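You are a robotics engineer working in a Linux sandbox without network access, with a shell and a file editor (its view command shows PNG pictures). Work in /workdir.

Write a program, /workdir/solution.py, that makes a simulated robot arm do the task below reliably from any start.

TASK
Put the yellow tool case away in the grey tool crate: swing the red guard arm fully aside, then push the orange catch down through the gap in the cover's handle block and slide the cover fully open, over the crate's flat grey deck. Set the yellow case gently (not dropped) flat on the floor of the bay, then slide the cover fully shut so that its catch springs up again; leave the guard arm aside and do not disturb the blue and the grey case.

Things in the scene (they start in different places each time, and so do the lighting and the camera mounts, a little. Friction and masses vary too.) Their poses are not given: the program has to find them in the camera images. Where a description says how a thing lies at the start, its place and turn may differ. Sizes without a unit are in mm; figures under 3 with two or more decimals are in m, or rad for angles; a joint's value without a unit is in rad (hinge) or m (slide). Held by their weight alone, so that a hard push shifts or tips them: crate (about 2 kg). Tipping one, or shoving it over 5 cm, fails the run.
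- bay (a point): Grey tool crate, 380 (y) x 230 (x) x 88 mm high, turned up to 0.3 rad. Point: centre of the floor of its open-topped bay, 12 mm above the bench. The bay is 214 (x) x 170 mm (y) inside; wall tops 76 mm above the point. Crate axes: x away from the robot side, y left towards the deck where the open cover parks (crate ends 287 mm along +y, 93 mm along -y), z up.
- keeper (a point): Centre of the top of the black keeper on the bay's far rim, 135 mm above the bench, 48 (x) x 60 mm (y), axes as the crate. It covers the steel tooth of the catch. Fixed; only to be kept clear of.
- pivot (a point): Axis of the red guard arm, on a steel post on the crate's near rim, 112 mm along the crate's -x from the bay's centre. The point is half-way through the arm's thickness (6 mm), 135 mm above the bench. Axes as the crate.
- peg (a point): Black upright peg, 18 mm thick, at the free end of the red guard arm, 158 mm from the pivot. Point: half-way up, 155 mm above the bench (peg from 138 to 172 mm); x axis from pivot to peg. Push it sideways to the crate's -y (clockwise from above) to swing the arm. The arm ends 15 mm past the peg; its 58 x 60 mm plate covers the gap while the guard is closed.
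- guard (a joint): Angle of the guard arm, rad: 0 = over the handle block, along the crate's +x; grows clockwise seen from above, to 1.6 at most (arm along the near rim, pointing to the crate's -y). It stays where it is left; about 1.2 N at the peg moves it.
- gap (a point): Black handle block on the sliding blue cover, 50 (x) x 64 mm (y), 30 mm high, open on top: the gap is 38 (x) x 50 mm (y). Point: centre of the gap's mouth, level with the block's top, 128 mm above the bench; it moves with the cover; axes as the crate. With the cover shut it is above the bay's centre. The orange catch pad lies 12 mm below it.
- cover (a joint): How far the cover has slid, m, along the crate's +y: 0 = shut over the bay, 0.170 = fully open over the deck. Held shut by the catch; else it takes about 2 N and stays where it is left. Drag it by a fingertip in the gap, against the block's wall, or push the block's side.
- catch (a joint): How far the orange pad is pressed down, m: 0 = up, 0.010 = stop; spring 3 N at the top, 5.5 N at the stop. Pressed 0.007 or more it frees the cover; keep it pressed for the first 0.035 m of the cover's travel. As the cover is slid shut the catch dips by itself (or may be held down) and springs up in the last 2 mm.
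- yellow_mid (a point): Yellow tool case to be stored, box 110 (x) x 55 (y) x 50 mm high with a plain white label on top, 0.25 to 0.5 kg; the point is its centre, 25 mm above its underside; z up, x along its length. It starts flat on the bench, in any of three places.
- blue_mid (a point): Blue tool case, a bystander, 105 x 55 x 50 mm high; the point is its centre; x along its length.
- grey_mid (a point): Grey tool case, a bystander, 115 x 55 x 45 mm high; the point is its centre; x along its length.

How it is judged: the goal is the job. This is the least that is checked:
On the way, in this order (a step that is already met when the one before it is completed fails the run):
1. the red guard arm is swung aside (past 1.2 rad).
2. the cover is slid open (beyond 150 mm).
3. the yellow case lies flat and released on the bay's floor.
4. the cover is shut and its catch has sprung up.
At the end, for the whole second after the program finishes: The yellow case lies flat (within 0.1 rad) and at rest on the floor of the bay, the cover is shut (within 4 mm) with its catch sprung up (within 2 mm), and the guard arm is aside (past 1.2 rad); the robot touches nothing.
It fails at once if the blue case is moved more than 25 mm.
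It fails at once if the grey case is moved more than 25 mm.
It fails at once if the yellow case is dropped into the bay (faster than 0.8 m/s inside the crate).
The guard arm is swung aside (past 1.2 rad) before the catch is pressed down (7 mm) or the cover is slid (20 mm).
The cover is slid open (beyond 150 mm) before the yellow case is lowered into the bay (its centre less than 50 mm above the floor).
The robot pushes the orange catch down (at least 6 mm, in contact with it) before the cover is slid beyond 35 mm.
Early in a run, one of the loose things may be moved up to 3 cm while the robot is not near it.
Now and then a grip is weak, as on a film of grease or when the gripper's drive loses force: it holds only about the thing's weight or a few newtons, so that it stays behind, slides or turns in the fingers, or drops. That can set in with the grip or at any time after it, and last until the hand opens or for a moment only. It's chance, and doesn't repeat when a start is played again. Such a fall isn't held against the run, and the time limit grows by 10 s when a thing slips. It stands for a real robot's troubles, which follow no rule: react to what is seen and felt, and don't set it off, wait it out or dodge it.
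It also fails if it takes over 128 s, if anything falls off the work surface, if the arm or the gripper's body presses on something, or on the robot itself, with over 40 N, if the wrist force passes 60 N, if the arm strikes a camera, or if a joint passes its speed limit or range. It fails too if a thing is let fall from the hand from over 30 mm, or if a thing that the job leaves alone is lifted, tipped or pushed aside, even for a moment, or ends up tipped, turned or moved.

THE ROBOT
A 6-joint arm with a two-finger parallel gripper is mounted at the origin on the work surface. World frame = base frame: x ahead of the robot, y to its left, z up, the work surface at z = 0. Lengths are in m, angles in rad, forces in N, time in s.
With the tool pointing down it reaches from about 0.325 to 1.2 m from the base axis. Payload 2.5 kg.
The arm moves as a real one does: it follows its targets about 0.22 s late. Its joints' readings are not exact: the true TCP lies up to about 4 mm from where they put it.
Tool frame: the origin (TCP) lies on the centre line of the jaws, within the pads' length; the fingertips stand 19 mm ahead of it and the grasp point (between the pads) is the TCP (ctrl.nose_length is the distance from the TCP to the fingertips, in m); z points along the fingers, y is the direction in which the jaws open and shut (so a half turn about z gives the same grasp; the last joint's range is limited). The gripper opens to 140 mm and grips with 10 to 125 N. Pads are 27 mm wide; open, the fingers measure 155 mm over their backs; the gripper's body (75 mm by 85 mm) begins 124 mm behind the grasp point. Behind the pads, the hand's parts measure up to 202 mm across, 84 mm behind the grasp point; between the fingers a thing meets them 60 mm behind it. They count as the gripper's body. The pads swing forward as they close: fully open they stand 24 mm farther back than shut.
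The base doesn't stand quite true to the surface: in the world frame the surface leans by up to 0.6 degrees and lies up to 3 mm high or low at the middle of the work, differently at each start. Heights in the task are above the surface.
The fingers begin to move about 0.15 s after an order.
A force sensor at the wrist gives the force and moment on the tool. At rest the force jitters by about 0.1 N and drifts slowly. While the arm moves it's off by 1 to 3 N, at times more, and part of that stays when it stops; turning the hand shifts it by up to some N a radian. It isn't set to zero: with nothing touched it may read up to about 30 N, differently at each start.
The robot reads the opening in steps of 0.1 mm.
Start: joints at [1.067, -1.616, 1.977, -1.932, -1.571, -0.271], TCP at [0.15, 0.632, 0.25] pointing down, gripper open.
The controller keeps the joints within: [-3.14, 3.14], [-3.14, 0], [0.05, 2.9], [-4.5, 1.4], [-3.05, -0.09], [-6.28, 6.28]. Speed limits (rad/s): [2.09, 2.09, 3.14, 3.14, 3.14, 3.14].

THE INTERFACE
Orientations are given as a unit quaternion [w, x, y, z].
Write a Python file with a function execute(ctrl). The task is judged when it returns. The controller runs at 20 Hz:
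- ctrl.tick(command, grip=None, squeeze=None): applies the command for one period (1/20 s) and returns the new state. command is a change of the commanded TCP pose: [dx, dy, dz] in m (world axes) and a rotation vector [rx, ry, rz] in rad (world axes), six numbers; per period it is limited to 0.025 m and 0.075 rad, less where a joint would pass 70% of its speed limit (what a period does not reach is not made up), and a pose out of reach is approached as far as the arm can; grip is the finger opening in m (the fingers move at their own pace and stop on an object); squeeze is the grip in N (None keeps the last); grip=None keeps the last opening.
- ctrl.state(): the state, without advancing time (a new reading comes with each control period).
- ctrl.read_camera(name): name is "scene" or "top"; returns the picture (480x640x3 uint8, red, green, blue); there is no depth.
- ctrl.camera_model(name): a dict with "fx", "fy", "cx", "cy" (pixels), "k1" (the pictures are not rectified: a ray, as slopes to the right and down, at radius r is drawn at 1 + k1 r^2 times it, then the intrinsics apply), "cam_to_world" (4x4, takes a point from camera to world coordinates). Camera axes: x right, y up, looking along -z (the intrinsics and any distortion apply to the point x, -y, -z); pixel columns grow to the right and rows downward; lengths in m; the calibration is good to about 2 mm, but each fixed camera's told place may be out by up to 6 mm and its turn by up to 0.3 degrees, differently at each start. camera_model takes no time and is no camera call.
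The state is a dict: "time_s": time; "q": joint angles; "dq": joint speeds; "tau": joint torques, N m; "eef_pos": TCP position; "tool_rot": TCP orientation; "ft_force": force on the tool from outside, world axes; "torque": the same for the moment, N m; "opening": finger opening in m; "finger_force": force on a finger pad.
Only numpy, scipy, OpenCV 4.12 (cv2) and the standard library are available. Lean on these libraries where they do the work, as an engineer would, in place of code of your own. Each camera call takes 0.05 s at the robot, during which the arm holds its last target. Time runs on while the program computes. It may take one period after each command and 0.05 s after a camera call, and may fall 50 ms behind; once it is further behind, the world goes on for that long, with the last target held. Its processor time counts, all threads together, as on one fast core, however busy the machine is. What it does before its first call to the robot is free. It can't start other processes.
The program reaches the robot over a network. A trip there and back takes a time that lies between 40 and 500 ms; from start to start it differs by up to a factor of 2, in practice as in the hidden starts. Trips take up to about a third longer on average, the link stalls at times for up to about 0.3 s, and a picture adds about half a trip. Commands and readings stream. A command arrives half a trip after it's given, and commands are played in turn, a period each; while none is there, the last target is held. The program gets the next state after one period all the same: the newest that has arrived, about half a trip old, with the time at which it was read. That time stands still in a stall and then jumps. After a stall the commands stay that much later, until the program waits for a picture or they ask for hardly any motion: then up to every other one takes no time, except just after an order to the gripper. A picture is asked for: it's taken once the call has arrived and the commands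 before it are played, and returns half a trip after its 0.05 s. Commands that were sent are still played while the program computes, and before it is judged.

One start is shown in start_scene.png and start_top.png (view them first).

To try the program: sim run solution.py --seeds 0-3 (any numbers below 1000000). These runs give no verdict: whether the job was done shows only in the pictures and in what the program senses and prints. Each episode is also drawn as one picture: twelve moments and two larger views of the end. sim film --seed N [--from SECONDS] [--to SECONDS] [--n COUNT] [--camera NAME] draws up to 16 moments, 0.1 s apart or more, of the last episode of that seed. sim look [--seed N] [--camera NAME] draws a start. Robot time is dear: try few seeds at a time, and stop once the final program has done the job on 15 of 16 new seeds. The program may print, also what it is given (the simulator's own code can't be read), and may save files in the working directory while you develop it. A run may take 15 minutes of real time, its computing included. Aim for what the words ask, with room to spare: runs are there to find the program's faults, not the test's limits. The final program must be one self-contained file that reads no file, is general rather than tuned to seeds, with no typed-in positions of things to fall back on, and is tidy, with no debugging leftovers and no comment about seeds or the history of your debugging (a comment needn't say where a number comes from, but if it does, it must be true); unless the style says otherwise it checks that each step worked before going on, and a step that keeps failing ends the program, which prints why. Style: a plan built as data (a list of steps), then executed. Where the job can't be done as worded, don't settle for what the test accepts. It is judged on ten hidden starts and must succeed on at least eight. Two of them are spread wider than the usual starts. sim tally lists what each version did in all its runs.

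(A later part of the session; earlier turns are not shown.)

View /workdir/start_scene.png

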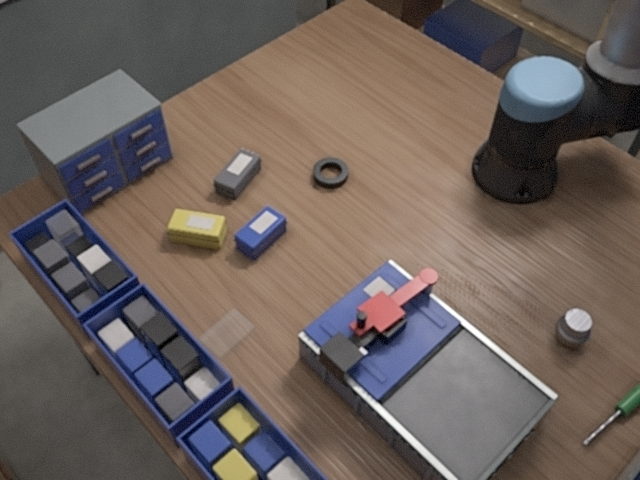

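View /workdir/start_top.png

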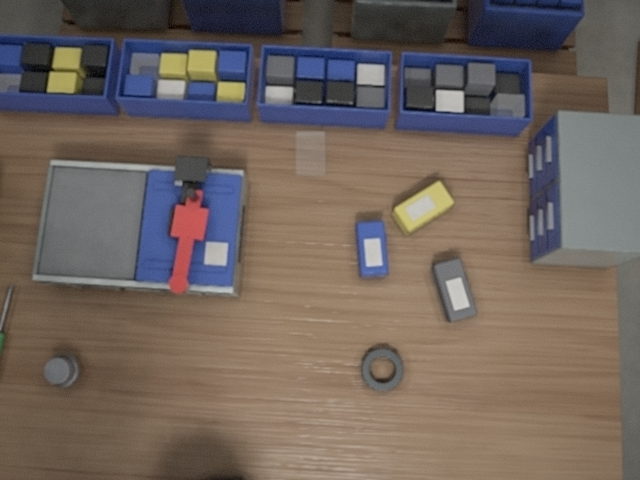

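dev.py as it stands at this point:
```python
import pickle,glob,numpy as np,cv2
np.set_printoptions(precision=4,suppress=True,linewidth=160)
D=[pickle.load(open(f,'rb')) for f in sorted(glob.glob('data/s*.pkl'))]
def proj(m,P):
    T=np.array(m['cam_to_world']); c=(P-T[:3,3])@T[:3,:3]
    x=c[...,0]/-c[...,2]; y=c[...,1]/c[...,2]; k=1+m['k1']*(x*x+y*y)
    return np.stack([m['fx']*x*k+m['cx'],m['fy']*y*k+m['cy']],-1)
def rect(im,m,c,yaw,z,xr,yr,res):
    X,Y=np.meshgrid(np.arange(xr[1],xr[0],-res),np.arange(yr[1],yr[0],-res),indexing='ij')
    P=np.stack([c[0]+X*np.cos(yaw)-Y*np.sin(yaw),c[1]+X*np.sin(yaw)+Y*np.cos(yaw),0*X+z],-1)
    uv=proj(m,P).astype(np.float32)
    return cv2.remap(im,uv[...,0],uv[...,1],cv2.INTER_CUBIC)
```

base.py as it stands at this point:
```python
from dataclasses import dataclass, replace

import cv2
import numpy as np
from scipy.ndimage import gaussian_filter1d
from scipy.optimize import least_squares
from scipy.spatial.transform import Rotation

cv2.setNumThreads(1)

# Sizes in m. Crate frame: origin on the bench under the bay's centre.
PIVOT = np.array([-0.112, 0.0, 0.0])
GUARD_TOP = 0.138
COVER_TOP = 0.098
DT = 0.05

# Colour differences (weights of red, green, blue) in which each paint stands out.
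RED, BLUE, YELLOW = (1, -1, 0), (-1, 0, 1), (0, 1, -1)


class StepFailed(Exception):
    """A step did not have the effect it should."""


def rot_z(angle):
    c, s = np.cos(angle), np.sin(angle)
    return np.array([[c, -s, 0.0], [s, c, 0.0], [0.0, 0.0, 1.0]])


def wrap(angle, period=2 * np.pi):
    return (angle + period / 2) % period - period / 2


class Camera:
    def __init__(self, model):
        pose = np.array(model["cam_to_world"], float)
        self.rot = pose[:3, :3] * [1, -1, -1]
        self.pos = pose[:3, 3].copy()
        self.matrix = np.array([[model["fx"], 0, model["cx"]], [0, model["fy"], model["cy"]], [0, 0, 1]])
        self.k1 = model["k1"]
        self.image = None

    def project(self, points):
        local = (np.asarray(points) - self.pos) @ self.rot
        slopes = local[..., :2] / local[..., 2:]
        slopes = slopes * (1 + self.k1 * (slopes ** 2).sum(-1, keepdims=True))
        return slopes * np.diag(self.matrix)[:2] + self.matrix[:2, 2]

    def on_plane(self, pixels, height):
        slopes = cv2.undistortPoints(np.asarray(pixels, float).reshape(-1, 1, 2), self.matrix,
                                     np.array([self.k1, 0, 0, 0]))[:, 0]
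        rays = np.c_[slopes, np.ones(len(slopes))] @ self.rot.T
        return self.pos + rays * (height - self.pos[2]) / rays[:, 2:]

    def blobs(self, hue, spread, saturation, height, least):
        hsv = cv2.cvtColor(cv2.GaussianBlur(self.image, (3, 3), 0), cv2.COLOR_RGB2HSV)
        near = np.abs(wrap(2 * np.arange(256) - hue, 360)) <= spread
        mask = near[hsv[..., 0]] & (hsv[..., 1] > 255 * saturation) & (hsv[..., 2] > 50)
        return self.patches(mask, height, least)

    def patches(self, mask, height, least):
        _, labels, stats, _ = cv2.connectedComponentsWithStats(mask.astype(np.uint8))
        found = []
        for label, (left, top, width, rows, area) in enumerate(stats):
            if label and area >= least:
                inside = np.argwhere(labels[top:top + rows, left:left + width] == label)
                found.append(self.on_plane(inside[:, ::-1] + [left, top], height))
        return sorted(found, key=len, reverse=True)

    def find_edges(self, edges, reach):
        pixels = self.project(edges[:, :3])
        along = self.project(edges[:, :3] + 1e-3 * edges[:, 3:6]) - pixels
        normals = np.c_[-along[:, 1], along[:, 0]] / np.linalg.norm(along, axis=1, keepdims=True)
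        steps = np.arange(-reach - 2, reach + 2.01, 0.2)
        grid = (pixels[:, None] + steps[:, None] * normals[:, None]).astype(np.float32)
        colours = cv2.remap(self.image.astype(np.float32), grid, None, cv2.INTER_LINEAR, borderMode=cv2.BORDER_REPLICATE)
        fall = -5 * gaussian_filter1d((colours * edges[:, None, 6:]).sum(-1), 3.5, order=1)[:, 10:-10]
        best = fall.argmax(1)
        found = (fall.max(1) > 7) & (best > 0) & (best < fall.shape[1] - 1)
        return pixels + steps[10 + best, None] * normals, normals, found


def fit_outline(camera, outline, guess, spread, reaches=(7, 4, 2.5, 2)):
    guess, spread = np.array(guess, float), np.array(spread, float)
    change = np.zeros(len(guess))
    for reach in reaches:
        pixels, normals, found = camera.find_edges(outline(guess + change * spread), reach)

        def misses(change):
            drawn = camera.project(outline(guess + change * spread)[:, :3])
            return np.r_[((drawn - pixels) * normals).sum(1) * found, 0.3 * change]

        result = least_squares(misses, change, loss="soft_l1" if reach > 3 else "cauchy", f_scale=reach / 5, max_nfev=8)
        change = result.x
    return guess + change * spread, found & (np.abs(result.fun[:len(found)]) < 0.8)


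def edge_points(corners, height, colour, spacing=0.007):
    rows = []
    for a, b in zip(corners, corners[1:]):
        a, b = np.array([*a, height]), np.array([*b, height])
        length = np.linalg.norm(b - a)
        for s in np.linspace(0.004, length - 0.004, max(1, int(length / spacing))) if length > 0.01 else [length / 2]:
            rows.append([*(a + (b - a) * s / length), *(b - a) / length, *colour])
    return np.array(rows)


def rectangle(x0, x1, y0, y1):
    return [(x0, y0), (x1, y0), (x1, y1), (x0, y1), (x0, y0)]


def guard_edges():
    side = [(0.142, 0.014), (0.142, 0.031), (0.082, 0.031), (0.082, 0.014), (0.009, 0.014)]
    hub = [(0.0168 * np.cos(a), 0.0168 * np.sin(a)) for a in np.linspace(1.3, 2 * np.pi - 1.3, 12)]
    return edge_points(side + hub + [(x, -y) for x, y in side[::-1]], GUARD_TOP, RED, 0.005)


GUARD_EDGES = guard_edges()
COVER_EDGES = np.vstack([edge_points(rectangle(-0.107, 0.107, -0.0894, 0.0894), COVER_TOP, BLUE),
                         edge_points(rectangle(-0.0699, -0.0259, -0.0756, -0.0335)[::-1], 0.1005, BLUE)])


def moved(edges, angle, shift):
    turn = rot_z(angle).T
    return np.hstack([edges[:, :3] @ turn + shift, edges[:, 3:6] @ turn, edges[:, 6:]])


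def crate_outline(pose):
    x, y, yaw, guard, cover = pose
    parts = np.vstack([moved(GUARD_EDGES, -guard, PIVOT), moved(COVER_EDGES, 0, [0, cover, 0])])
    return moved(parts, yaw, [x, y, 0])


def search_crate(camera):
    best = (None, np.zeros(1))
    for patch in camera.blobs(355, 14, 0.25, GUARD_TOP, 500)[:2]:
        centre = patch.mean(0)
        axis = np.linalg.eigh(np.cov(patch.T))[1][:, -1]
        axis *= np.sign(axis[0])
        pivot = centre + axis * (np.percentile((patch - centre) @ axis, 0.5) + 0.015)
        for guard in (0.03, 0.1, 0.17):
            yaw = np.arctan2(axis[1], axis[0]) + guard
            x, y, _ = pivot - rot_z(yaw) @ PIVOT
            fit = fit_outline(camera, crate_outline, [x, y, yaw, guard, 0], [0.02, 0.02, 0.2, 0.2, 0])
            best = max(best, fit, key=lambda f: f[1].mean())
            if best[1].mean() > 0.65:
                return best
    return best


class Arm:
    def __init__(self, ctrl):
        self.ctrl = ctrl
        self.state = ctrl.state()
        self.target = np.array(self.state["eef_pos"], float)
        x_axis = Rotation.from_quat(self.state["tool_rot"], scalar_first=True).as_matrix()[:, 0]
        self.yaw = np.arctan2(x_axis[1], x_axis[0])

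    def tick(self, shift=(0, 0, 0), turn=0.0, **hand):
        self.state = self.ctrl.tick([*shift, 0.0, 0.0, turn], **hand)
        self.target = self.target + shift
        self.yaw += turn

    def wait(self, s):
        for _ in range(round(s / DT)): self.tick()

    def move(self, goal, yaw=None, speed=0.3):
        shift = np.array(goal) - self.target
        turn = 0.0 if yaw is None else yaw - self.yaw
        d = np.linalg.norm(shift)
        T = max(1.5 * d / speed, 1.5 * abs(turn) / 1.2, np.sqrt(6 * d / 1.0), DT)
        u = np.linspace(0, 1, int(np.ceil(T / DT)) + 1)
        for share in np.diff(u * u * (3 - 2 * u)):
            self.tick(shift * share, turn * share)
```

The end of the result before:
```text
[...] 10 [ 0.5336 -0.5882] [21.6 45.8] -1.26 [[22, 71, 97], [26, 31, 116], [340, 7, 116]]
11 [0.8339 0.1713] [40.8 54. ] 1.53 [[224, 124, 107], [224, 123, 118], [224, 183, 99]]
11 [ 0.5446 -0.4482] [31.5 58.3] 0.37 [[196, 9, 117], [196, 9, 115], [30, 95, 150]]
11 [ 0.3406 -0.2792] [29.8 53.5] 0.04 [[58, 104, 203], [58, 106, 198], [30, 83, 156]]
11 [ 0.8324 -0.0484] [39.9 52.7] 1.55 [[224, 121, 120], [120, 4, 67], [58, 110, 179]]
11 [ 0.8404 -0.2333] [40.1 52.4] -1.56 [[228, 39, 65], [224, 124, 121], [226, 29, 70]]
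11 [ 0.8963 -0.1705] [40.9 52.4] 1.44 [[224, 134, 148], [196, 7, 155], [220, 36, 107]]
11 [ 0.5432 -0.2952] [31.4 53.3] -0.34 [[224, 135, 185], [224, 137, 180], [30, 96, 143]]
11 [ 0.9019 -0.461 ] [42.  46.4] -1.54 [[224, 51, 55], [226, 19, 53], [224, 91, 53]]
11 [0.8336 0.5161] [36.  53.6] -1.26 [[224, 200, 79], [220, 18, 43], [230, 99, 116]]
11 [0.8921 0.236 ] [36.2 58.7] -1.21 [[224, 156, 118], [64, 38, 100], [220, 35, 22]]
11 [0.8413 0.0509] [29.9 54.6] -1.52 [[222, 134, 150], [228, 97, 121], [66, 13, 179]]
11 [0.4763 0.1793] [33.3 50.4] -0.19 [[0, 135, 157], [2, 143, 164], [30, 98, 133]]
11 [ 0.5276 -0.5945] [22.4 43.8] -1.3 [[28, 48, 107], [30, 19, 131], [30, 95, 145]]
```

```bash
cd /workdir; cat > solution.py <<'E'
"""Put the yellow tool case away in the tool crate.

Poses come from fitting the things' outlines to colour edges in the two fixed cameras. The offset
between what the cameras see and where the hand goes is measured on the way: sideways while the
hand pushes the guard's peg, in height when it touches the catch. PLAN, at the end of the file,
lists the steps with their checks. Units are m, rad, N and s.
"""
from collections import Counter
from typing import Callable, NamedTuple, Optional

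import cv2
import numpy as np
from scipy.ndimage import gaussian_filter1d
from scipy.optimize import least_squares
from scipy.spatial import cKDTree
from scipy.spatial.transform import Rotation

# The crate, in its own axes; the origin is on the bench under the bay's centre.
CRATE_EXTENT = (-0.115, 0.125, -0.093, 0.287)
BAY_HALF = np.array([0.107, 0.085])
BAY_FLOOR = 0.012
PIVOT = np.array([-0.112, 0.0, 0.0])
PEG_DISTANCE = 0.158
PEG_RADIUS = 0.009
GUARD_TOP = 0.138
GUARD_ASIDE = 1.585
COVER_TOP = 0.098
COVER_OPEN = 0.170
GAP_MOUTH = 0.128
GAP_LENGTH = 0.050
CATCH_TOP = 0.116
CATCH_PRESS = 0.0084
STORE_AT = np.array([0.0, -0.002, 0.0])
ENTRY = np.array([0.0, -0.27, 0.0])     # a carried case can turn here without meeting the guard

CASE_SIZE = {"yellow": np.array([0.110, 0.055, 0.050]),
             "blue": np.array([0.105, 0.055, 0.050]),
             "grey": np.array([0.115, 0.055, 0.045])}
CASE_WIDTH, CASE_HEIGHT = CASE_SIZE["yellow"][1:]

# The hand and its motion.
DT = 0.05
PAD_WIDTH = 0.027
FINGER_THICKNESS = 0.0075
KNUCKLE_OVERHANG = 0.026                # how far the linkage stands out beyond a finger's back
SQUEEZE = 22.0
GRASP_HEIGHT = 0.030                    # TCP above the case's underside
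TRAVEL_HEIGHT = 0.200                   # fingertips above the bench, clear of the peg
PEG_PUSH_HEIGHT = 0.151
DRAG_HEIGHT = 0.120                     # fingertips in the gap, off the catch
CARRY_HEIGHT = 0.125                    # the case's underside above the bench
UP = np.array([0.0, 0.0, 1.0])

# Colour differences (weights of red, green, blue) in which each paint stands out.
CONTRAST = {"red": (1, -1, 0), "blue": (-1, 0, 1), "grey": (-1, 0, 1), "yellow": (0, 1, -1)}


class StepFailed(Exception):
    """A step did not have the effect it should."""


def require(condition, reason):
    if not condition:
        raise StepFailed(reason)


def rot_z(angle):
    c, s = np.cos(angle), np.sin(angle)
    return np.array([[c, -s, 0.0], [s, c, 0.0], [0.0, 0.0, 1.0]])


def wrap(angle, period):
    return (angle + period / 2) % period - period / 2


def at_height(point, height):
    return np.array([point[0], point[1], height])


def grid(x0, x1, y0, y1, spacing):
    """Points that fill a rectangle at height 0, its border included."""
    xs, ys = (np.linspace(a, b, int((b - a) / spacing) + 2) for a, b in ((x0, x1), (y0, y1)))
    return np.stack(np.meshgrid(xs, ys, 0.0), -1).reshape(-1, 3)


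# ---------------------------------------------------------------------------------------- vision

class Camera:
    """A fixed camera and its latest picture."""

    def __init__(self, model):
        pose = np.array(model["cam_to_world"], float)
        self.rot = pose[:3, :3] * [1, -1, -1]
        self.pos = pose[:3, 3]
        self.matrix = np.array([[model["fx"], 0, model["cx"]], [0, model["fy"], model["cy"]], [0, 0, 1]])
        self.k1 = model["k1"]
        self.image = None

    def realign(self, seen, true):
        """Move the camera so that the pose (x, y, yaw) at which it saw a thing becomes the true one."""
        turn = rot_z(true[2] - seen[2])
        self.pos = turn @ (self.pos - at_height(seen, 0)) + at_height(true, 0)
        self.rot = turn @ self.rot

    def project(self, points):
        local = (points - self.pos) @ self.rot
        slopes = local[:, :2] / local[:, 2:]
        slopes *= 1 + self.k1 * (slopes ** 2).sum(1, keepdims=True)
        return slopes * np.diag(self.matrix)[:2] + self.matrix[:2, 2]

    def on_plane(self, pixels, height):
        """Where the pixels' rays meet a level plane."""
        pixels = np.asarray(pixels, float).reshape(-1, 1, 2)
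        slopes = cv2.undistortPoints(pixels, self.matrix, np.array([self.k1, 0, 0, 0]))[:, 0]
        rays = np.c_[slopes, np.ones(len(slopes))] @ self.rot.T
        return self.pos + rays * (height - self.pos[2]) / rays[:, 2:]

    def paints(self):
        """A mask of the picture for each paint."""
        smooth = cv2.GaussianBlur(self.image, (3, 3), 0).astype(np.float32) / 255
        hue, saturation, value = cv2.split(cv2.cvtColor(smooth, cv2.COLOR_RGB2HSV))
        vivid = (saturation > 0.22) & (value > 0.2)
        return {"red": vivid & ((hue > 340) | (hue < 10)), "yellow": vivid & (hue > 37) & (hue < 75),
                "blue": vivid & (hue > 205) & (hue < 245), "grey": saturation < 0.17}

    def patches(self, mask, height, least_pixels):
        """The mask's connected patches as points on a level plane, the largest first."""
        _, labels, stats, _ = cv2.connectedComponentsWithStats(mask.astype(np.uint8))
        found = []
        for label, (left, top, columns, rows, area) in enumerate(stats):
            if label and area >= least_pixels:
                inside = np.argwhere(labels[top:top + rows, left:left + columns] == label)
                found.append(self.on_plane(inside[:, ::-1] + [left, top], height))
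        return sorted(found, key=len, reverse=True)

    def find_edges(self, edges, reach):
        """For each edge point, the steepest fall of its colour within reach pixels across the edge."""
        pixels = self.project(edges[:, :3])
        along = self.project(edges[:, :3] + 1e-3 * edges[:, 3:6]) - pixels
        normals = np.c_[-along[:, 1], along[:, 0]] / np.linalg.norm(along, axis=1, keepdims=True)
        steps = np.arange(-reach - 2, reach + 2.01, 0.2)
        probes = (pixels[:, None] + steps[:, None] * normals[:, None]).astype(np.float32)
        colours = cv2.remap(self.image.astype(np.float32), probes, None, cv2.INTER_LINEAR)
        profiles = (colours * edges[:, None, 6:]).sum(-1)
        fall = -gaussian_filter1d(profiles, 3.5, order=1)[:, 10:-10] / 0.2
        best = fall.argmax(1)
        in_view = ((probes >= 0) & (probes <= np.array(self.image.shape[1::-1]) - 1)).all((1, 2))
        found = in_view & (fall.max(1) > 6) & (best > 0) & (best < fall.shape[1] - 1)
        return pixels + steps[10 + best, None] * normals, normals, found


class Fit(NamedTuple):
    pose: np.ndarray
    matched: np.ndarray     # which edge points lie on an edge of the picture
    support: float          # their share of the points that could


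def fit_outline(camera, outline, guess, spread, reaches=(7, 4, 2.5, 2)):
    """Refine a pose until outline(pose) lies on the picture's edges.

    An outline has a row for each edge point: position, direction (the paint is on its left) and
    contrast. spread says how far each number of the guess may be off; 0 holds it fixed.
    """
    guess, spread = np.array(guess, float), np.array(spread, float)

    def misses(change, pixels, normals, found):
        drawn = camera.project(outline(guess + change * spread)[:, :3])
        return np.r_[((drawn - pixels) * normals).sum(1) * found, 0.3 * change]

    change = np.zeros(len(guess))
    for reach in reaches:
        edges = outline(guess + change * spread)
        targets = camera.find_edges(edges, reach)
        result = least_squares(misses, change, args=targets, max_nfev=8,
                               loss="soft_l1" if reach > 3 else "cauchy", f_scale=reach / 5)
        change = result.x
    matched = targets[2] & (np.abs(result.fun[:len(edges)]) < 0.9)
    return Fit(guess + change * spread, matched, matched.sum() / edges[:, 6:].any(1).sum())


def best_fit(fits):
    return max(fits, key=lambda fit: fit.support, default=Fit(None, None, 0.0))


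def patch_shape(patch):
    """Centre, long axis, and (width, length) of the rectangle with the patch's moments."""
    variances, axes = np.linalg.eigh(np.cov(patch[:, :2].T))
    return patch.mean(0), at_height(axes[:, 1], 0), np.sqrt(12 * np.abs(variances))


def edge_points(corners, height, paint, spacing=0.007):
    """Outline rows along a level polyline, leaving out the corners."""
    rows = []
    for a, b in zip(corners, corners[1:]):
        a, b = at_height(a, height), at_height(b, height)
        length = np.linalg.norm(b - a)
        margin = min(0.004, length / 2)
        for distance in np.linspace(margin, length - margin, max(1, int(length / spacing))):
            rows.append([*(a + (b - a) * distance / length), *(b - a) / length, *CONTRAST[paint]])
    return np.array(rows)


def rectangle(x0, x1, y0, y1):
    return [(x0, y0), (x1, y0), (x1, y1), (x0, y1), (x0, y0)]


def guard_edges():
    side = [(0.142, 0.014), (0.142, 0.031), (0.082, 0.031), (0.082, 0.014), (0.009, 0.014)]
    hub = [(0.0168 * np.cos(a), 0.0168 * np.sin(a)) for a in np.linspace(1.3, 2 * np.pi - 1.3, 12)]
    return edge_points(side + hub + [(x, -y) for x, y in side[::-1]], GUARD_TOP, "red", 0.005)


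def cover_edges():
    rim = edge_points(rectangle(-0.107, 0.107, -0.0894, 0.0894), COVER_TOP, "blue")
    label = edge_points(rectangle(-0.0699, -0.0259, -0.0756, -0.0335)[::-1], 0.1005, "blue")
    return np.vstack([rim, label])


GUARD_EDGES, COVER_EDGES = guard_edges(), cover_edges()


class Crate(NamedTuple):
    x: float
    y: float
    yaw: float
    guard: float
    cover: float

    def to_world(self, points):
        return np.asarray(points) @ rot_z(self.yaw).T + [self.x, self.y, 0]

    def to_local(self, points):
        return (np.asarray(points) - [self.x, self.y, 0]) @ rot_z(self.yaw)

    def on_guard(self, points, angle):
        """World position of points given in the guard arm's axes, with the arm at angle."""
        return self.to_world(np.asarray(points) @ rot_z(-angle).T + PIVOT)

    def over_bay(self, point):
        return (np.abs(self.to_local(point)[:2]) < BAY_HALF).all()


def moved(edges, angle, shift):
    turn = rot_z(angle).T
    return np.hstack([edges[:, :3] @ turn + shift, edges[:, 3:6] @ turn, edges[:, 6:]])


def crate_outline(pose):
    x, y, yaw, guard, cover = pose
    parts = np.vstack([moved(GUARD_EDGES, -guard, PIVOT), moved(COVER_EDGES, 0, [0, cover, 0])])
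    return moved(parts, yaw, [x, y, 0])


def search_crate(camera, cover):
    """Find the crate anywhere in the picture, starting from its red guard arm."""
    fits = []
    for patch in camera.patches(camera.paints()["red"], GUARD_TOP, 600)[:2]:
        centre, axis, _ = patch_shape(patch)
        axis *= -np.sign((((patch - centre) @ axis) ** 3).sum())    # the thin end is the pivot's
        pivot = centre + axis * (np.percentile((patch - centre) @ axis, 0.5) + 0.015)
        for yaw in np.linspace(-0.35, 0.35, 8):
            guard = yaw - np.arctan2(axis[1], axis[0])
            if -0.1 < guard < 1.7:
                guess = [*(pivot - rot_z(yaw) @ PIVOT)[:2], yaw, guard, cover]
                fits.append(fit_outline(camera, crate_outline, guess, [0.02, 0.02, 0.2, 0.2, 0.02 * (cover > 0.003)]))
    return best_fit(fits)


def box_edges():
    """Points on the edges of the cube [-1, 1]^3, with the normals of the two faces that meet there."""
    faces = np.vstack([np.eye(3), -np.eye(3)])
    rows = [(a + b + s * np.cross(a, b), a, b)
            for i, a in enumerate(faces) for b in faces[:i] if a @ b == 0
            for s in np.linspace(-0.8, 0.8, 14 if np.cross(a, b)[0] else 7)]
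    return np.array(rows).transpose(1, 0, 2)


BOX_POINTS, BOX_FACE_A, BOX_FACE_B = box_edges()
BOX_DIRECTIONS = np.cross(BOX_FACE_A, BOX_FACE_B)


def fit_case(camera, paint, guess, spread):
    """Fit a case's silhouette. Its pose is the centre's x, y, z, then yaw, pitch, roll."""
    points = BOX_POINTS * (CASE_SIZE[paint] / 2 - 0.0005)

    def outline(pose):
        turn = Rotation.from_euler("ZYX", pose[3:]).as_matrix()
        to_camera = (camera.pos - pose[:3]) @ turn - points
        sees_a, sees_b = ((to_camera * face).sum(1, keepdims=True) > 0 for face in (BOX_FACE_A, BOX_FACE_B))
        directions = np.where(sees_a, BOX_DIRECTIONS, -BOX_DIRECTIONS)
        return np.hstack([points @ turn.T + pose[:3], directions @ turn.T, (sees_a != sees_b) * CONTRAST[paint]])

    return fit_outline(camera, outline, guess, spread)


LYING_FLAT = [0.02, 0.02, 0, 0.3, 0, 0]


def search_case(camera, paint, floor=0.0):
    """Find a case that lies label up at the given height, starting from its white label."""
    white = cv2.GaussianBlur(camera.image, (3, 3), 0).min(2)
    bright = cv2.morphologyEx(white, cv2.MORPH_TOPHAT, cv2.getStructuringElement(cv2.MORPH_ELLIPSE, (23, 23)))
    mask = (bright > 18) & (bright > 0.5 * cv2.dilate(bright, np.ones((7, 7))))
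    mask = cv2.morphologyEx(mask.astype(np.uint8), cv2.MORPH_OPEN, np.ones((3, 3)))
    painted = camera.paints()[paint].astype(np.uint8)
    surround = edge_points(rectangle(-0.035, 0.035, -0.021, 0.021), 0, paint)[:, :3]
    height = CASE_SIZE[paint][2]
    fits = []
    for patch in camera.patches(mask, floor + height, 120):
        centre, axis, (width, length) = patch_shape(patch)
        if not (0.022 < width < 0.037 and 0.043 < length < 0.066):
            continue
        yaw = np.arctan2(axis[1], axis[0])
        probes = camera.project(surround @ rot_z(yaw).T + centre).astype(np.float32)
        if cv2.remap(painted, probes[None], None, cv2.INTER_NEAREST).mean() > 0.7:
            fits += [fit_case(camera, paint, [*(centre + off_centre * axis - height / 2 * UP), yaw, 0, 0], LYING_FLAT)
                     for off_centre in (-0.01, 0.01)]
    return best_fit(fits)


def bench_obstacles(camera):
    """Points covered by the bystander cases and by whatever else is grey, black or blue."""
    paints = camera.paints()
    clutter = (paints["grey"] | paints["blue"]).astype(np.uint8)
    points = []
    for paint, size in CASE_SIZE.items():
        fit = search_case(camera, paint)
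        if fit.support > 0.45:
            turn = rot_z(fit.pose[3]).T
            box = BOX_POINTS * (size / 2 + 0.003) @ turn + fit.pose[:3]
            cv2.fillConvexPoly(clutter, cv2.convexHull(camera.project(box).round().astype(np.int32)), 0)
            if paint != "yellow":
                x, y, _ = size / 2
                points.append(grid(-x, x, -y, y, 0.003) @ turn + at_height(fit.pose, 0))
    clutter = cv2.morphologyEx(clutter, cv2.MORPH_OPEN, np.ones((3, 3)))
    return np.vstack(points + [patch[::3] for patch in camera.patches(clutter, 0.015, 60)])


class Grasp(NamedTuple):
    along: float        # the hand's offset from the case's centre, along its length
    across: float
    opening: float
    clearance: float    # the least room beside a finger on the way down


def choose_grasp(case, low, tall):
    """A grasp across the case, near its middle, with room for the fingers between the obstacles.

    Low obstacles only matter to the pads; tall ones also to the wider linkage above them.
    """
    low, tall = ((points - case[:3]) @ rot_z(case[3]) for points in (low, tall))

    def room(along, side):
        gaps = [0.04]
        for points, band, overhang in ((low, PAD_WIDTH / 2 + 0.007, 0), (tall, 0.040, KNUCKLE_OVERHANG)):
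            beside = side * points[np.abs(points[:, 0] - along) < band, 1]
            gaps.extend(beside[beside > 0] - CASE_WIDTH / 2 - overhang)
        return (min(gaps) - FINGER_THICKNESS) / 2

    grasps = []
    for along in np.linspace(-0.033, 0.033, 23):
        left, right = room(along, 1), room(along, -1)
        grasps.append(Grasp(along, (left - right) / 2, CASE_WIDTH + left + right, min(left, right)))
    return max(grasps, key=lambda g: np.interp(g.clearance, [-1, 0.005, 0.009], [-3, 0.015, 0.019]) - 0.1 * abs(g.along))


# ---------------------------------------------------------------------------------------- motion

class Arm:
    """Moves the downward-pointing hand and keeps track of its commanded position and yaw."""

    def __init__(self, ctrl):
        self.ctrl = ctrl
        self.state = ctrl.state()
        self.target = self.position
        x_axis = Rotation.from_quat(self.state["tool_rot"], scalar_first=True).as_matrix()[:, 0]
        self.yaw = np.arctan2(x_axis[1], x_axis[0])

    @property
    def position(self):
        return np.array(self.state["eef_pos"], float)

    @property
    def force(self):
        return np.array(self.state["ft_force"], float)

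    def tick(self, shift=(0.0, 0.0, 0.0), turn=0.0, **hand):
        self.state = self.ctrl.tick([*shift, 0.0, 0.0, turn], **hand)
        self.target = self.target + shift
        self.yaw += turn

    def wait_until(self, condition, limit):
        for _ in range(round(limit / DT)):
            if condition():
                return True
            self.tick()
        return False

    def settle(self, within=0.0005):
        """Wait until the readings show that the arm has caught up with its target."""
        def error():
            return np.linalg.norm(self.position - self.target)

        def arrived():
            return error() < within or (error() < 0.002 and np.abs(self.state["dq"]).max() < 0.003)

        self.tick()
        if not self.wait_until(arrived, 2.5) and error() > 0.004:
            self.target = self.position
            raise StepFailed("the arm did not reach its target")

    def follow(self, points, yaws, speed, watch=None):
        """Ease along a polyline. Backs off on a collision; watch is called every period."""
        path = np.c_[np.vstack([self.target, points]), np.r_[self.yaw, yaws]]
        legs = np.diff(path, axis=0)
        lengths = np.linalg.norm(legs[:, :3], axis=1)
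        times = np.r_[0, np.cumsum(np.maximum(lengths / speed, np.abs(legs[:, 3]) / 1.3) + 1e-9)]
        duration = max(1.5 * times[-1], np.sqrt(5 * lengths.sum()), DT)
        free_force = self.force
        for u in np.linspace(0, 1, int(np.ceil(duration / DT)) + 1)[1:]:
            *point, yaw = (np.interp(u * u * (3 - 2 * u) * times[-1], times, column) for column in path.T)
            self.tick(point - self.target, yaw - self.yaw)
            push = self.force - free_force
            if np.linalg.norm(push) > 25 and push @ (self.target - self.position) < 0:
                self.back_to(self.position + 0.003 * push / np.linalg.norm(push))
                raise StepFailed("the hand ran into something")
            if watch:
                watch()

    def move(self, point, yaw=None, speed=0.4, watch=None):
        self.follow([point], [self.yaw if yaw is None else yaw], speed, watch)

    def back_to(self, point):
        """Take the target back to a point the arm has only just reached, as fast as it can be sent."""
        shift = point - self.target
        count = int(np.linalg.norm(shift) / 0.02) + 1
        for _ in range(count):
            self.tick(shift / count)

    def feel_down(self, distance, threshold, lead=0.0018):
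        """Creep down until something pushes back; returns the TCP's height then, or None.

        The arm is stiff and the readings are late, so the target never leads them by more than lead.
        """
        readings = []
        for _ in range(4):
            self.tick()
            readings.append(self.force[2])
        bottom = self.target[2] - distance
        for _ in range(round(20 / DT)):
            height = self.position[2]
            if self.force[2] - np.mean(readings) > threshold:
                self.back_to(at_height(self.target, height))
                return height
            if height < bottom + 0.0003:
                break
            step = self.target[2] - max(bottom, height - lead)
            self.tick(-UP * np.clip(step, 0, lead / 7))
        return None

    def set_fingers(self, opening, speed):
        """Open or close the fingers at a steady speed."""
        start = self.state["opening"]
        for width in np.linspace(start, opening, int(abs(opening - start) / (speed * DT)) + 2)[1:]:
            self.tick(grip=width, squeeze=SQUEEZE)

    def nearest_yaw(self, yaw):
        """Of yaw and its half turns, the one nearest to the hand's."""
        return self.yaw + wrap(yaw - self.yaw, np.pi)


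# --------------------------------------------------------------------------------------- the job

class Job:
    """What is known about the scene, and the actions and checks that the plan is made of."""

    def __init__(self, ctrl):
        self.ctrl = ctrl
        self.cameras = {name: Camera(ctrl.camera_model(name)) for name in ("top", "scene")}
        self.arm = Arm(ctrl)
        self.home = self.arm.position
        self.offset = np.zeros(3)       # from a point as seen to the same point as the arm reads it
        self.crate = None
        self.case = None
        self.obstacles = None
        self.grasp = None
        self.holding = False
        self.stored = False

    def look(self, name):
        camera = self.cameras[name]
        camera.image = self.ctrl.read_camera(name)
        return camera

    def tip_at(self, point):
        """The TCP position that puts the shut fingertips on a point."""
        return point + self.offset + self.ctrl.nose_length * UP

    def tip_over_cover(self, y, height):
        return self.tip_at(self.crate.to_world([0, y, height]))

    def rise(self, height=TRAVEL_HEIGHT):
        self.arm.move(at_height(self.arm.target, max(self.arm.target[2], self.tip_at(height * UP)[2])))

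    def hover_over_gap(self, height=TRAVEL_HEIGHT):
        self.rise(height)
        self.arm.tick(grip=0.0)
        self.arm.move(self.tip_over_cover(self.crate.cover, height), self.arm.nearest_yaw(self.crate.yaw + np.pi / 2))

    # The crate.

    def find_crate(self):
        """Fit the crate in both cameras, with the arm out of the way, and make them agree on it."""
        if np.linalg.norm(self.arm.target - self.home) > 0.01:
            self.rise()
            self.arm.move(self.home)
            self.arm.settle(0.01)
        fits = {name: search_crate(self.look(name), self.crate.cover if self.crate else 0.0) for name in self.cameras}
        poses = {name: fit.pose for name, fit in fits.items() if fit.support > 0.45}
        require(poses, "neither camera shows the crate")
        self.crate = Crate(*np.mean(list(poses.values()), 0))
        for name, pose in poses.items():
            self.cameras[name].realign(pose, self.crate)

    def refind_crate(self):
        """Look again from close by, in case the crate has been moved by a few cm."""
        camera = self.look("scene")
        fit = best_fit(fit_outline(camera, crate_outline, np.add(self.crate, [dx, dy, 0, 0, 0]), [0.02, 0.02, 0.1, 0.1, 0])
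                       for dx in (0, -0.02, 0.02) for dy in (0, -0.02, 0.02))
        require(fit.support > 0.25, "the crate is not where it was")
        if np.linalg.norm(fit.pose[:2] - self.crate[:2]) > 0.002:
            self.crate = Crate(*fit.pose)

    def measure_guard(self, expected):
        camera = self.look("scene")
        fit = best_fit(fit_outline(camera, crate_outline, self.crate._replace(guard=expected + off), [0, 0, 0, 0.2, 0])
                       for off in (0, -0.1, 0.1))
        require(fit.matched[:len(GUARD_EDGES)].mean() > 0.3, "the guard arm did not follow the finger")
        self.crate = Crate(*fit.pose)

    def measure_cover(self, expected):
        camera = self.look("scene")
        fit = best_fit(fit_outline(camera, crate_outline, self.crate._replace(cover=cover), [0, 0, 0, 0, 0.02], (6, 2))
                       for cover in (expected, *np.linspace(0, COVER_OPEN, 12)))
        across_the_slide = fit.matched[len(GUARD_EDGES):] & (COVER_EDGES[:, 3] != 0)
        require(across_the_slide.sum() >= 8, "the cover can't be seen")
        self.crate = Crate(*fit.pose)

    # The guard arm.

    def peg_push_pose(self, angle, height=PEG_PUSH_HEIGHT):
        """TCP position and yaw with the back of a finger against the peg of a guard arm at angle."""
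        point = self.crate.on_guard([PEG_DISTANCE, PEG_RADIUS + FINGER_THICKNESS, height], angle)
        return self.tip_at(point), self.crate.yaw - angle + np.pi

    def sweep(self, start, end):
        points, yaws = zip(*(self.peg_push_pose(angle) for angle in np.linspace(start, end, 30)))
        self.arm.follow(points, yaws, speed=0.12)

    def swing_guard(self):
        """Push the peg round in stages; where it stands at the stops gives the hand's sideways offset."""
        run_up = 0.15
        self.arm.tick(grip=0.0, squeeze=SQUEEZE)
        self.arm.move(*self.peg_push_pose(self.crate.guard - run_up, TRAVEL_HEIGHT))
        self.refind_crate()
        angle = self.crate.guard - run_up
        self.arm.move(*self.peg_push_pose(angle, TRAVEL_HEIGHT))
        self.arm.move(*self.peg_push_pose(angle), speed=0.1)
        directions, leads = [], []
        for stop in [stop for stop in (0.55, 1.4) if stop > self.crate.guard + 0.1]:
            self.sweep(angle, stop)
            self.arm.settle(0.001)
            self.measure_guard(stop)
            directions.append(-rot_z(self.crate.yaw - stop)[:2, 1])
            leads.append((self.crate.guard - stop) * PEG_DISTANCE)
            angle = stop
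        end = GUARD_ASIDE - (leads[-1] / PEG_DISTANCE if leads else 0)
        self.sweep(angle, end)
        self.arm.settle()
        self.sweep(end, end - 0.04)
        if leads:
            self.offset[:2] -= np.linalg.lstsq(directions, leads, rcond=None)[0]
        self.rise()
        self.measure_guard(GUARD_ASIDE)

    def guard_is_aside(self):
        return self.crate.guard > GUARD_ASIDE - 0.06

    # The catch and the cover.

    def feel_catch(self, start_height):
        """How far above its nominal height the fingertips meet something in the gap."""
        self.arm.move(self.tip_over_cover(self.crate.cover, start_height), speed=0.15)
        self.arm.settle()
        touch = self.arm.feel_down(start_height - CATCH_TOP + 0.010, threshold=1.8)
        require(touch is not None, "the catch was not felt in the gap")
        return touch - self.tip_at(CATCH_TOP * UP)[2]

    def press_catch(self):
        self.hover_over_gap()
        self.refind_crate()
        self.offset[2] += self.feel_catch(GAP_MOUTH + 0.006)
        if self.arm.feel_down(CATCH_PRESS, threshold=6.0) is not None:
            depth = self.tip_at(CATCH_TOP * UP)[2] - self.arm.target[2]
            if depth < 0.005:
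                self.offset[2] = 0.0
                raise StepFailed("the fingertips met something hard instead of the catch")

    def drag_cover(self, goal):
        """Drag the cover by the gap's wall: nearly to its stop, then the rest as the camera measures it."""
        way = np.sign(goal - COVER_OPEN / 2)
        short = goal - way * 0.008
        y = short + way * (GAP_LENGTH - PAD_WIDTH) / 2
        self.arm.move(self.tip_over_cover(y, DRAG_HEIGHT), speed=0.1)
        self.arm.settle(0.001)
        self.measure_cover(short)
        require(abs(self.crate.cover - short) < 0.015, "the cover did not follow the finger")
        self.arm.move(self.tip_over_cover(y + goal - self.crate.cover + way * 0.0007, DRAG_HEIGHT), speed=0.02)
        self.arm.settle(0.0002)
        self.arm.move(self.tip_over_cover(goal, DRAG_HEIGHT), speed=0.05)
        self.measure_cover(goal)

    def open_cover(self):
        free_force, slide = self.arm.force, rot_z(self.crate.yaw)[:, 1]

        def runs_freely():
            if (free_force - self.arm.force) @ slide > 9:
                self.arm.back_to(at_height(self.arm.position, self.arm.target[2]) - 0.002 * slide)
                raise StepFailed("the cover is stuck")

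        past_keeper = max(0.052, self.crate.cover)
        self.arm.move(at_height(self.tip_over_cover(past_keeper, 0), self.arm.target[2]), speed=0.05, watch=runs_freely)
        self.arm.move(self.tip_over_cover(past_keeper, DRAG_HEIGHT), speed=0.05)
        self.drag_cover(COVER_OPEN)

    def cover_is_open(self):
        return self.crate.cover > COVER_OPEN - 0.004

    def shut_cover(self):
        self.hover_over_gap(GAP_MOUTH + 0.02)
        self.arm.move(self.tip_over_cover(self.crate.cover, GAP_MOUTH + 0.004), speed=0.15)
        self.arm.move(self.tip_over_cover(self.crate.cover, DRAG_HEIGHT), speed=0.02)
        self.drag_cover(0.0)
        require(self.feel_catch(DRAG_HEIGHT - 0.001) > -0.0015, "the catch has not sprung up")

    def cover_is_shut(self):
        return self.crate.cover < 0.002

    # The yellow case.

    def find_case(self):
        """Find the case, wherever it has come to lie, with the arm out of the way over the deck."""
        self.hover_over_gap()
        top, scene = self.look("top"), self.look("scene")
        lead, other = (top, scene) if search_case(top, "yellow").support > 0.5 else (scene, top)
        first = search_case(lead, "yellow")
        require(first.support > 0.35, "the yellow case is not to be seen lying label up")
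        in_bay = self.crate.over_bay(first.pose[:3])
        poses = []
        for floor in (BAY_FLOOR,) if in_bay else (0.0, CASE_HEIGHT):
            fit = search_case(lead, "yellow", floor)
            if fit.support > 0.35:
                second = fit_case(other, "yellow", fit.pose, LYING_FLAT)
                agree = second.support > 0.55 and np.linalg.norm(second.pose[:2] - fit.pose[:2]) < 0.015
                poses.append((agree, fit.pose + agree * 0.35 * (second.pose - fit.pose)))
        require(poses, "the yellow case does not lie flat")
        self.case = max(poses, key=lambda entry: entry[0])[1]
        self.stored = in_bay and self.lies_flat(scene)
        self.obstacles = np.empty((0, 3)) if in_bay else bench_obstacles(top)

    def lies_flat(self, camera):
        fit = fit_case(camera, "yellow", self.case, [0.01, 0.01, 0, 0.2, 0.1, 0.03])
        return fit.support > 0.35 and np.abs(fit.pose[4:]).max() < 0.15

    def case_is_stored(self):
        return self.stored

    def tall_obstacles(self):
        body = grid(*CRATE_EXTENT, 0.004)
        body = body[(np.abs(body[:, :2]) > BAY_HALF - 0.004).any(1)]
        keeper = grid(0.070, 0.125, -0.030, 0.030, 0.004)
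        guard = np.vstack([grid(0, 0.173, -0.014, 0.014, 0.004), grid(0.082, 0.142, -0.031, 0.031, 0.004)])
        return np.vstack([self.crate.to_world(np.vstack([body, keeper])), self.crate.on_guard(guard, self.crate.guard)])

    def grip_case(self):
        grasp = self.grasp = choose_grasp(self.case, self.obstacles, self.tall_obstacles())
        require(grasp.clearance > 0, "there is no room for the fingers beside the yellow case")
        turn = rot_z(self.case[3])
        point = self.case[:3] + self.offset + turn @ [grasp.along, grasp.across, GRASP_HEIGHT - CASE_HEIGHT / 2]
        self.arm.tick(grip=grasp.opening)
        self.arm.move(at_height(point, self.arm.target[2]), self.arm.nearest_yaw(self.case[3]))
        tips_on_top = self.tip_at(self.case[:3] + CASE_HEIGHT / 2 * UP)[2] - 0.005    # open pads stand back
        self.arm.move(at_height(point, tips_on_top + 0.008), speed=0.25)
        self.arm.settle(0.001)
        if grasp.clearance < 0.008:
            require(self.arm.feel_down(0.019, threshold=3.0) is None, "a finger landed on a case")
        self.arm.move(point, speed=0.08)
        self.arm.settle(0.002)
        self.arm.set_fingers(CASE_WIDTH - 0.006, speed=0.05)
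        self.arm.tick(grip=0.02)
        self.holding = self.arm.wait_until(self.grip_is_firm, 1.5)
        if not self.holding:
            self.release()

    def grip_is_firm(self):
        state = self.arm.state
        return abs(state["opening"] - CASE_WIDTH) < 0.004 and state["finger_force"] > 0.6 * SQUEEZE

    def watch_grip(self):
        if self.arm.state["opening"] < CASE_WIDTH - 0.015:
            self.holding = False
            raise StepFailed("the case slipped out of the hand")

    def case_is_in_hand(self):
        """Whether the case is seen hanging level in the fingers, as it was gripped."""
        self.arm.settle(0.002)
        camera = self.look("scene")
        self.arm.tick()
        self.watch_grip()
        yaw = self.arm.yaw + self.case_yaw_in_hand
        centre = self.arm.target - self.offset - rot_z(yaw) @ [self.grasp.along, 0, GRASP_HEIGHT - CASE_HEIGHT / 2]
        fit = fit_case(camera, "yellow", [*centre, yaw, 0, 0], [0.004, 0.004, 0.01, 0, 0.3, 0])
        return fit.support > 0.4 and np.linalg.norm(fit.pose[:3] - centre) < 0.012 and abs(fit.pose[4]) < 0.12

    def hold_at(self, point, underside):
        """The TCP position that holds the case over a point with its underside at the given height."""
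        return at_height(point, underside + GRASP_HEIGHT) + self.offset

    def lift_case(self):
        self.case_yaw_in_hand = self.case[3] - self.arm.yaw
        self.arm.move(self.hold_at(self.arm.target - self.offset, CARRY_HEIGHT), speed=0.15, watch=self.watch_grip)

    def carry_case(self):
        """Go round the guard arm's end, turning the case to lie along the crate's x, and on over the bay."""
        yaw = self.arm.nearest_yaw(self.crate.yaw)
        here = self.crate.to_local(self.arm.target - self.offset)
        store = STORE_AT + rot_z(yaw + self.case_yaw_in_hand - self.crate.yaw) @ [self.grasp.along, 0, 0]
        route = [([here[0], min(here[1], ENTRY[1]), 0], self.arm.yaw), (ENTRY + store, yaw), (store, yaw)]
        if self.crate.over_bay(self.case[:3]):
            route = route[-1:]
        points = [self.hold_at(self.crate.to_world(point), CARRY_HEIGHT) for point, _ in route]
        self.arm.follow(points, [yaw for _, yaw in route], speed=0.22, watch=self.watch_grip)

    def release(self):
        self.arm.set_fingers(CASE_WIDTH + 0.014, speed=0.03)
        self.arm.wait_until(lambda: self.arm.state["opening"] > CASE_WIDTH + 0.008, 1.5)
        self.holding = False

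    def set_down(self, floor, margin, lead):
        """Lower the case until the floor carries it, feeling the last margin of the way, and let go."""
        self.arm.move(self.hold_at(self.arm.target - self.offset, floor + margin), speed=0.1, watch=self.watch_grip)
        self.arm.settle()
        touch = self.arm.feel_down(margin + 0.010, threshold=6.0, lead=lead)
        self.release()
        self.rise()
        return touch is not None

    def store_case(self):
        self.set_down(BAY_FLOOR, margin=0.009, lead=0.0013)
        self.find_case()

    def free_hand(self):
        """Put down a case that is held badly: in the bay if it is over it, else on the nearest free bench."""
        if not self.holding:
            return
        here = self.arm.target - self.offset
        floor = BAY_FLOOR
        if not self.crate.over_bay(here):
            floor = self.case[2] - CASE_HEIGHT / 2
        self.set_down(floor, margin=0.045, lead=0.004)

    def withdraw(self):
        self.rise()
        self.arm.settle(0.005)


class Step(NamedTuple):
    name: str
    act: Callable                       # raises StepFailed on what it sees or feels going wrong
    check: Optional[Callable] = None    # must hold afterwards
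    skip_if: Optional[Callable] = None
    retry_from: Optional[str] = None    # the step to go back to on a failure; by default this one
    tries: int = 3


FIND_CRATE, FIND_CASE = "find the crate", "find the yellow case"
PLAN = [
    Step(FIND_CRATE, Job.find_crate),
    Step("swing the guard aside", Job.swing_guard, Job.guard_is_aside, Job.guard_is_aside, FIND_CRATE),
    Step("press the catch", Job.press_catch, None, Job.cover_is_open, FIND_CRATE),
    Step("slide the cover open", Job.open_cover, Job.cover_is_open, Job.cover_is_open, FIND_CRATE),
    Step(FIND_CASE, Job.find_case),
    Step("grip the case", Job.grip_case, Job.grip_is_firm, Job.case_is_stored, FIND_CASE),
    Step("lift the case", Job.lift_case, Job.case_is_in_hand, Job.case_is_stored, FIND_CASE),
    Step("carry the case over the bay", Job.carry_case, Job.case_is_in_hand, Job.case_is_stored, FIND_CASE),
    Step("set the case down in the bay", Job.store_case, Job.case_is_stored, Job.case_is_stored, FIND_CASE),
    Step("slide the cover shut", Job.shut_cover, Job.cover_is_shut),
    Step("withdraw", Job.withdraw),
]


def execute(ctrl):
    cv2.setNumThreads(1)
    job = Job(ctrl)
    names = [step.name for step in PLAN]
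    failures = Counter()
    index = 0
    while index < len(PLAN):
        step = PLAN[index]
        try:
            if not (step.skip_if and step.skip_if(job)):
                step.act(job)
                if step.check:
                    require(step.check(job), f"the check '{step.check.__name__.replace('_', ' ')}' is not met")
            index += 1
        except StepFailed as reason:
            failures[step.name] += 1
            print(f"Could not {step.name} (try {failures[step.name]} of {step.tries}): {reason}.")
            job.free_hand()
            if failures[step.name] == step.tries:
                print("Giving up: the job is not done.")
                job.rise()
                return
            index = names.index(step.retry_from or step.name)
    print("The yellow case is stored and the cover is shut and latched.")
E
cat > wrap_.py <<'E'

# ---- development wrapper
import pickle as _pk
_exec=execute
class _C:
    def __init__(s,c): s.c=c; s.log=[]; s.pics=[]; s.nose_length=c.nose_length; s.t=0; s.cmd=np.zeros(3); s.step=''
    def state(s): return s.c.state()
    def camera_model(s,n): return s.c.camera_model(n)
    def read_camera(s,n):
        im=s.c.read_camera(n); s.pics.append((s.t,n,im)); return im
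    def tick(s,cmd,**k):
        if '_inject' in globals(): cmd,k=_inject(s,cmd,k)
        st=s.c.tick(cmd,**k); s.t=st['time_s']; s.cmd=s.cmd+cmd[:3]; s.st=st
        s.log.append([s.t,*s.cmd,*st['eef_pos'],*st['ft_force'],st['opening'],st['finger_force'],*st['torque']]); return st
def execute(ctrl):
    np.set_printoptions(precision=1,suppress=True,linewidth=200)
    c=_C(ctrl); out=[]
    def w(f):
        def g(job):
            c.job=job; c.step=f.__name__; n=len(c.log); r='EXC'
            try: r=f(job); return r
            finally:
                L=np.array([l[7:10] for l in c.log[n:]]) if len(c.log)>n else None
                pk=np.linalg.norm(L-c.log[0][7:10],axis=1).max() if L is not None else 0
                x=''
                if f.__name__ in('find_crate','swing_guard','press_catch','open_cover','shut_cover') and job.crate: x=f'{np.array(job.crate)*1e3} off {job.offset*1e3}'
                if f.__name__ in('find_case','store_case') and job.case is not None: x=f'{job.case*1e3} local {job.crate.to_local(job.case[:3])*1e3}'
                if f.__name__=='grip_case': x=f"{np.array(job.grasp)*1e3} {c.st['opening']*1e3:.1f} {c.st['finger_force']:.1f}"
                if r is not True: out.append(f'{c.t:6.1f} {f.__name__} {r or ""} F{pk:.0f} {x}')
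        g.__name__=f.__name__; return g
    for i,s in enumerate(PLAN): PLAN[i]=s._replace(act=w(s.act),check=s.check and w(s.check))
    global fit_case
    fc=fit_case
    def fit_case(cam,paint,guess,spread):
        f=fc(cam,paint,guess,spread)
        if paint=='yellow' and (spread is not LYING_FLAT or isinstance(guess,np.ndarray)): out.append(f'        fit {(f.pose-guess)*1e3} {f.support:.2f}')
        return f
    mc=Job.measure_cover
    def m(job,e):
        mc(job,e)
        if 0.001<e<0.169: out.append(f'        cover lead {(job.crate.cover-e)*1e3:.1f}')
    Job.measure_cover=m
    fd=Arm.feel_down
    def f(a,d,*x,**k):
        z=a.target[2]; r=fd(a,d,*x,**k)
        if r: out.append(f'        touch after {(z-r)*1e3:.1f} of {d*1e3:.1f}')
        return r
    Arm.feel_down=f
    k='%05d'%(int(np.array(ctrl.camera_model('top')['cam_to_world'])[0,3]*1e7)%10**5)
    try: _exec(c)
    finally:
        print('id',k); print('\n'.join(out))
        _pk.dump((np.array(c.log),c.pics,{n:(v.pos,v.rot,ctrl.camera_model(n)) for n,v in c.job.cameras.items()},out),open(f'data/r{k}.pkl','wb'))
E
cat > go.sh <<'E'
cat solution.py wrap_.py $2 > devrun.py; sim run devrun.py --seeds $1 | sed 's/(forces smoothed.*limit)//'
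E
cat > t3.py <<'E'
from dev import D
from solution import *
import time
for i,d in enumerate(D):
    C={n:Camera(d[n+'_m']) for n in('top','scene')}; P={}
    t=time.time()
    for n,c in C.items(): c.image=d[n][0]; P[n]=search_crate(c,0).pose
    for n,c in C.items(): c.realign(P[n],np.mean(list(P.values()),0))
    s=f'{i} {time.time()-t:.2f} '
    for p in CASE_SIZE:
        a=search_case(C['top'],p); b=fit_case(C['scene'],p,a.pose,LYING_FLAT); s+=f'| {a.support:.2f} {b.support:.2f} {search_case(C["scene"],p).support:.2f} {((b.pose-a.pose)[[0,1,3]]*1e3).round(1)}'
    t=time.time(); a=search_case(C['top'],'yellow'); g=choose_grasp(a.pose,bench_obstacles(C['top']),np.zeros((0,3)))
    print(s,(np.array(g)*1e3).round(1),round(time.time()-t,2))
E
python3 t3.py
```

```text
0 0.36 | 0.62 0.62 0.12 [ -4.    0.9 -88.8]| 0.73 0.88 0.86 [-6.4 -1.  28.9]| 0.80 0.64 0.64 [ -2.3   0.1 -27.8] [ 0.   0.  87.5 16.2] 0.29
1 0.10 | 0.73 0.46 0.00 [-2.4  2.2 23.6]| 0.54 0.64 0.61 [-0.4 -0.3 95.4]| 0.95 0.68 0.68 [-0.1  1.9 45.2] [ 0.   1.4 84.7 13.4] 0.32
2 0.34 | 0.59 0.80 0.80 [ -1.2   2.3 -13.4]| 0.70 0.64 0.64 [ 3.8  3.6 14.3]| 0.75 0.71 0.70 [ 3.3  6.8 15. ] [ 0.   0.  87.5 16.2] 0.29
3 0.24 | 0.41 0.50 0.50 [ -8.   -1.7 130.7]| 0.71 0.88 0.88 [  0.6  -0.  -27.3]| 0.75 0.84 0.86 [ 0.2  1.5 33.4] [  0.    0.2  20.4 -17.5] 0.27
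4 0.24 | 0.59 0.39 0.39 [-4.  -5.1 25.3]| 0.82 0.93 0.93 [-2.3 -6.1  4.3]| 0.64 0.45 0.46 [-4.9 -2.6 61.3] [ 0.   0.  87.5 16.2] 0.29
5 0.18 | 0.77 0.68 0.68 [ 1.8 -2.3  3.5]| 0.61 0.73 0.73 [ 0.  -1.4  3.9]| 0.70 0.77 0.77 [ 1.7  0.4 15.6] [ 0.   0.  87.5 16.2] 0.32
6 0.29 | 0.55 0.52 0.00 [-5.   2.1 66.2]| 0.88 0.96 0.95 [-5.9  0.9 43.1]| 0.86 0.62 0.61 [ -3.2  -0.5 -26.1] [ 0.   0.  87.5 16.2] 0.28
7 0.30 | 0.64 0.79 0.79 [ 0.4 -1.7 -2.5]| 0.75 0.89 0.00 [ 0.9 -1.6  0.9]| 0.55 0.57 0.59 [1.5 1.5 6.5] [ 0.   0.  87.5 16.2] 0.3
8 0.16 | 0.80 0.20 0.00 [-10.1  -2.6  -8. ]| 0.86 0.64 0.00 [ -2.1  -2.  -47.1]| 0.73 0.55 0.00 [-2.2 -1.3 12.6] [ 0.   0.  87.5 16.2] 0.33
9 0.23 | 0.43 0.32 0.32 [ -1.7  -1.7 -48.4]| 0.73 0.64 0.64 [-5.1  1.2 -7.3]| 0.73 0.54 0.55 [-1.8 -1.2 -3.7] [  0.    0.   20.1 -17.5] 0.29
10 0.16 | 0.91 0.68 0.68 [ 0.7  0.  -0.8]| 0.79 0.66 0.70 [-4.5 -0.4 64.3]| 0.41 0.55 0.55 [0.5 2.  8.9] [ 0.   0.  87.5 16.2] 0.37
11 0.31 | 0.73 0.39 0.00 [-2.3  0.3 49.1]| 0.80 0.71 0.71 [ -5.6  -2.4 -52. ]| 0.80 0.71 0.70 [-3.  -2.5 44.1] [ 0.   0.  87.5 16.2] 0.32
```

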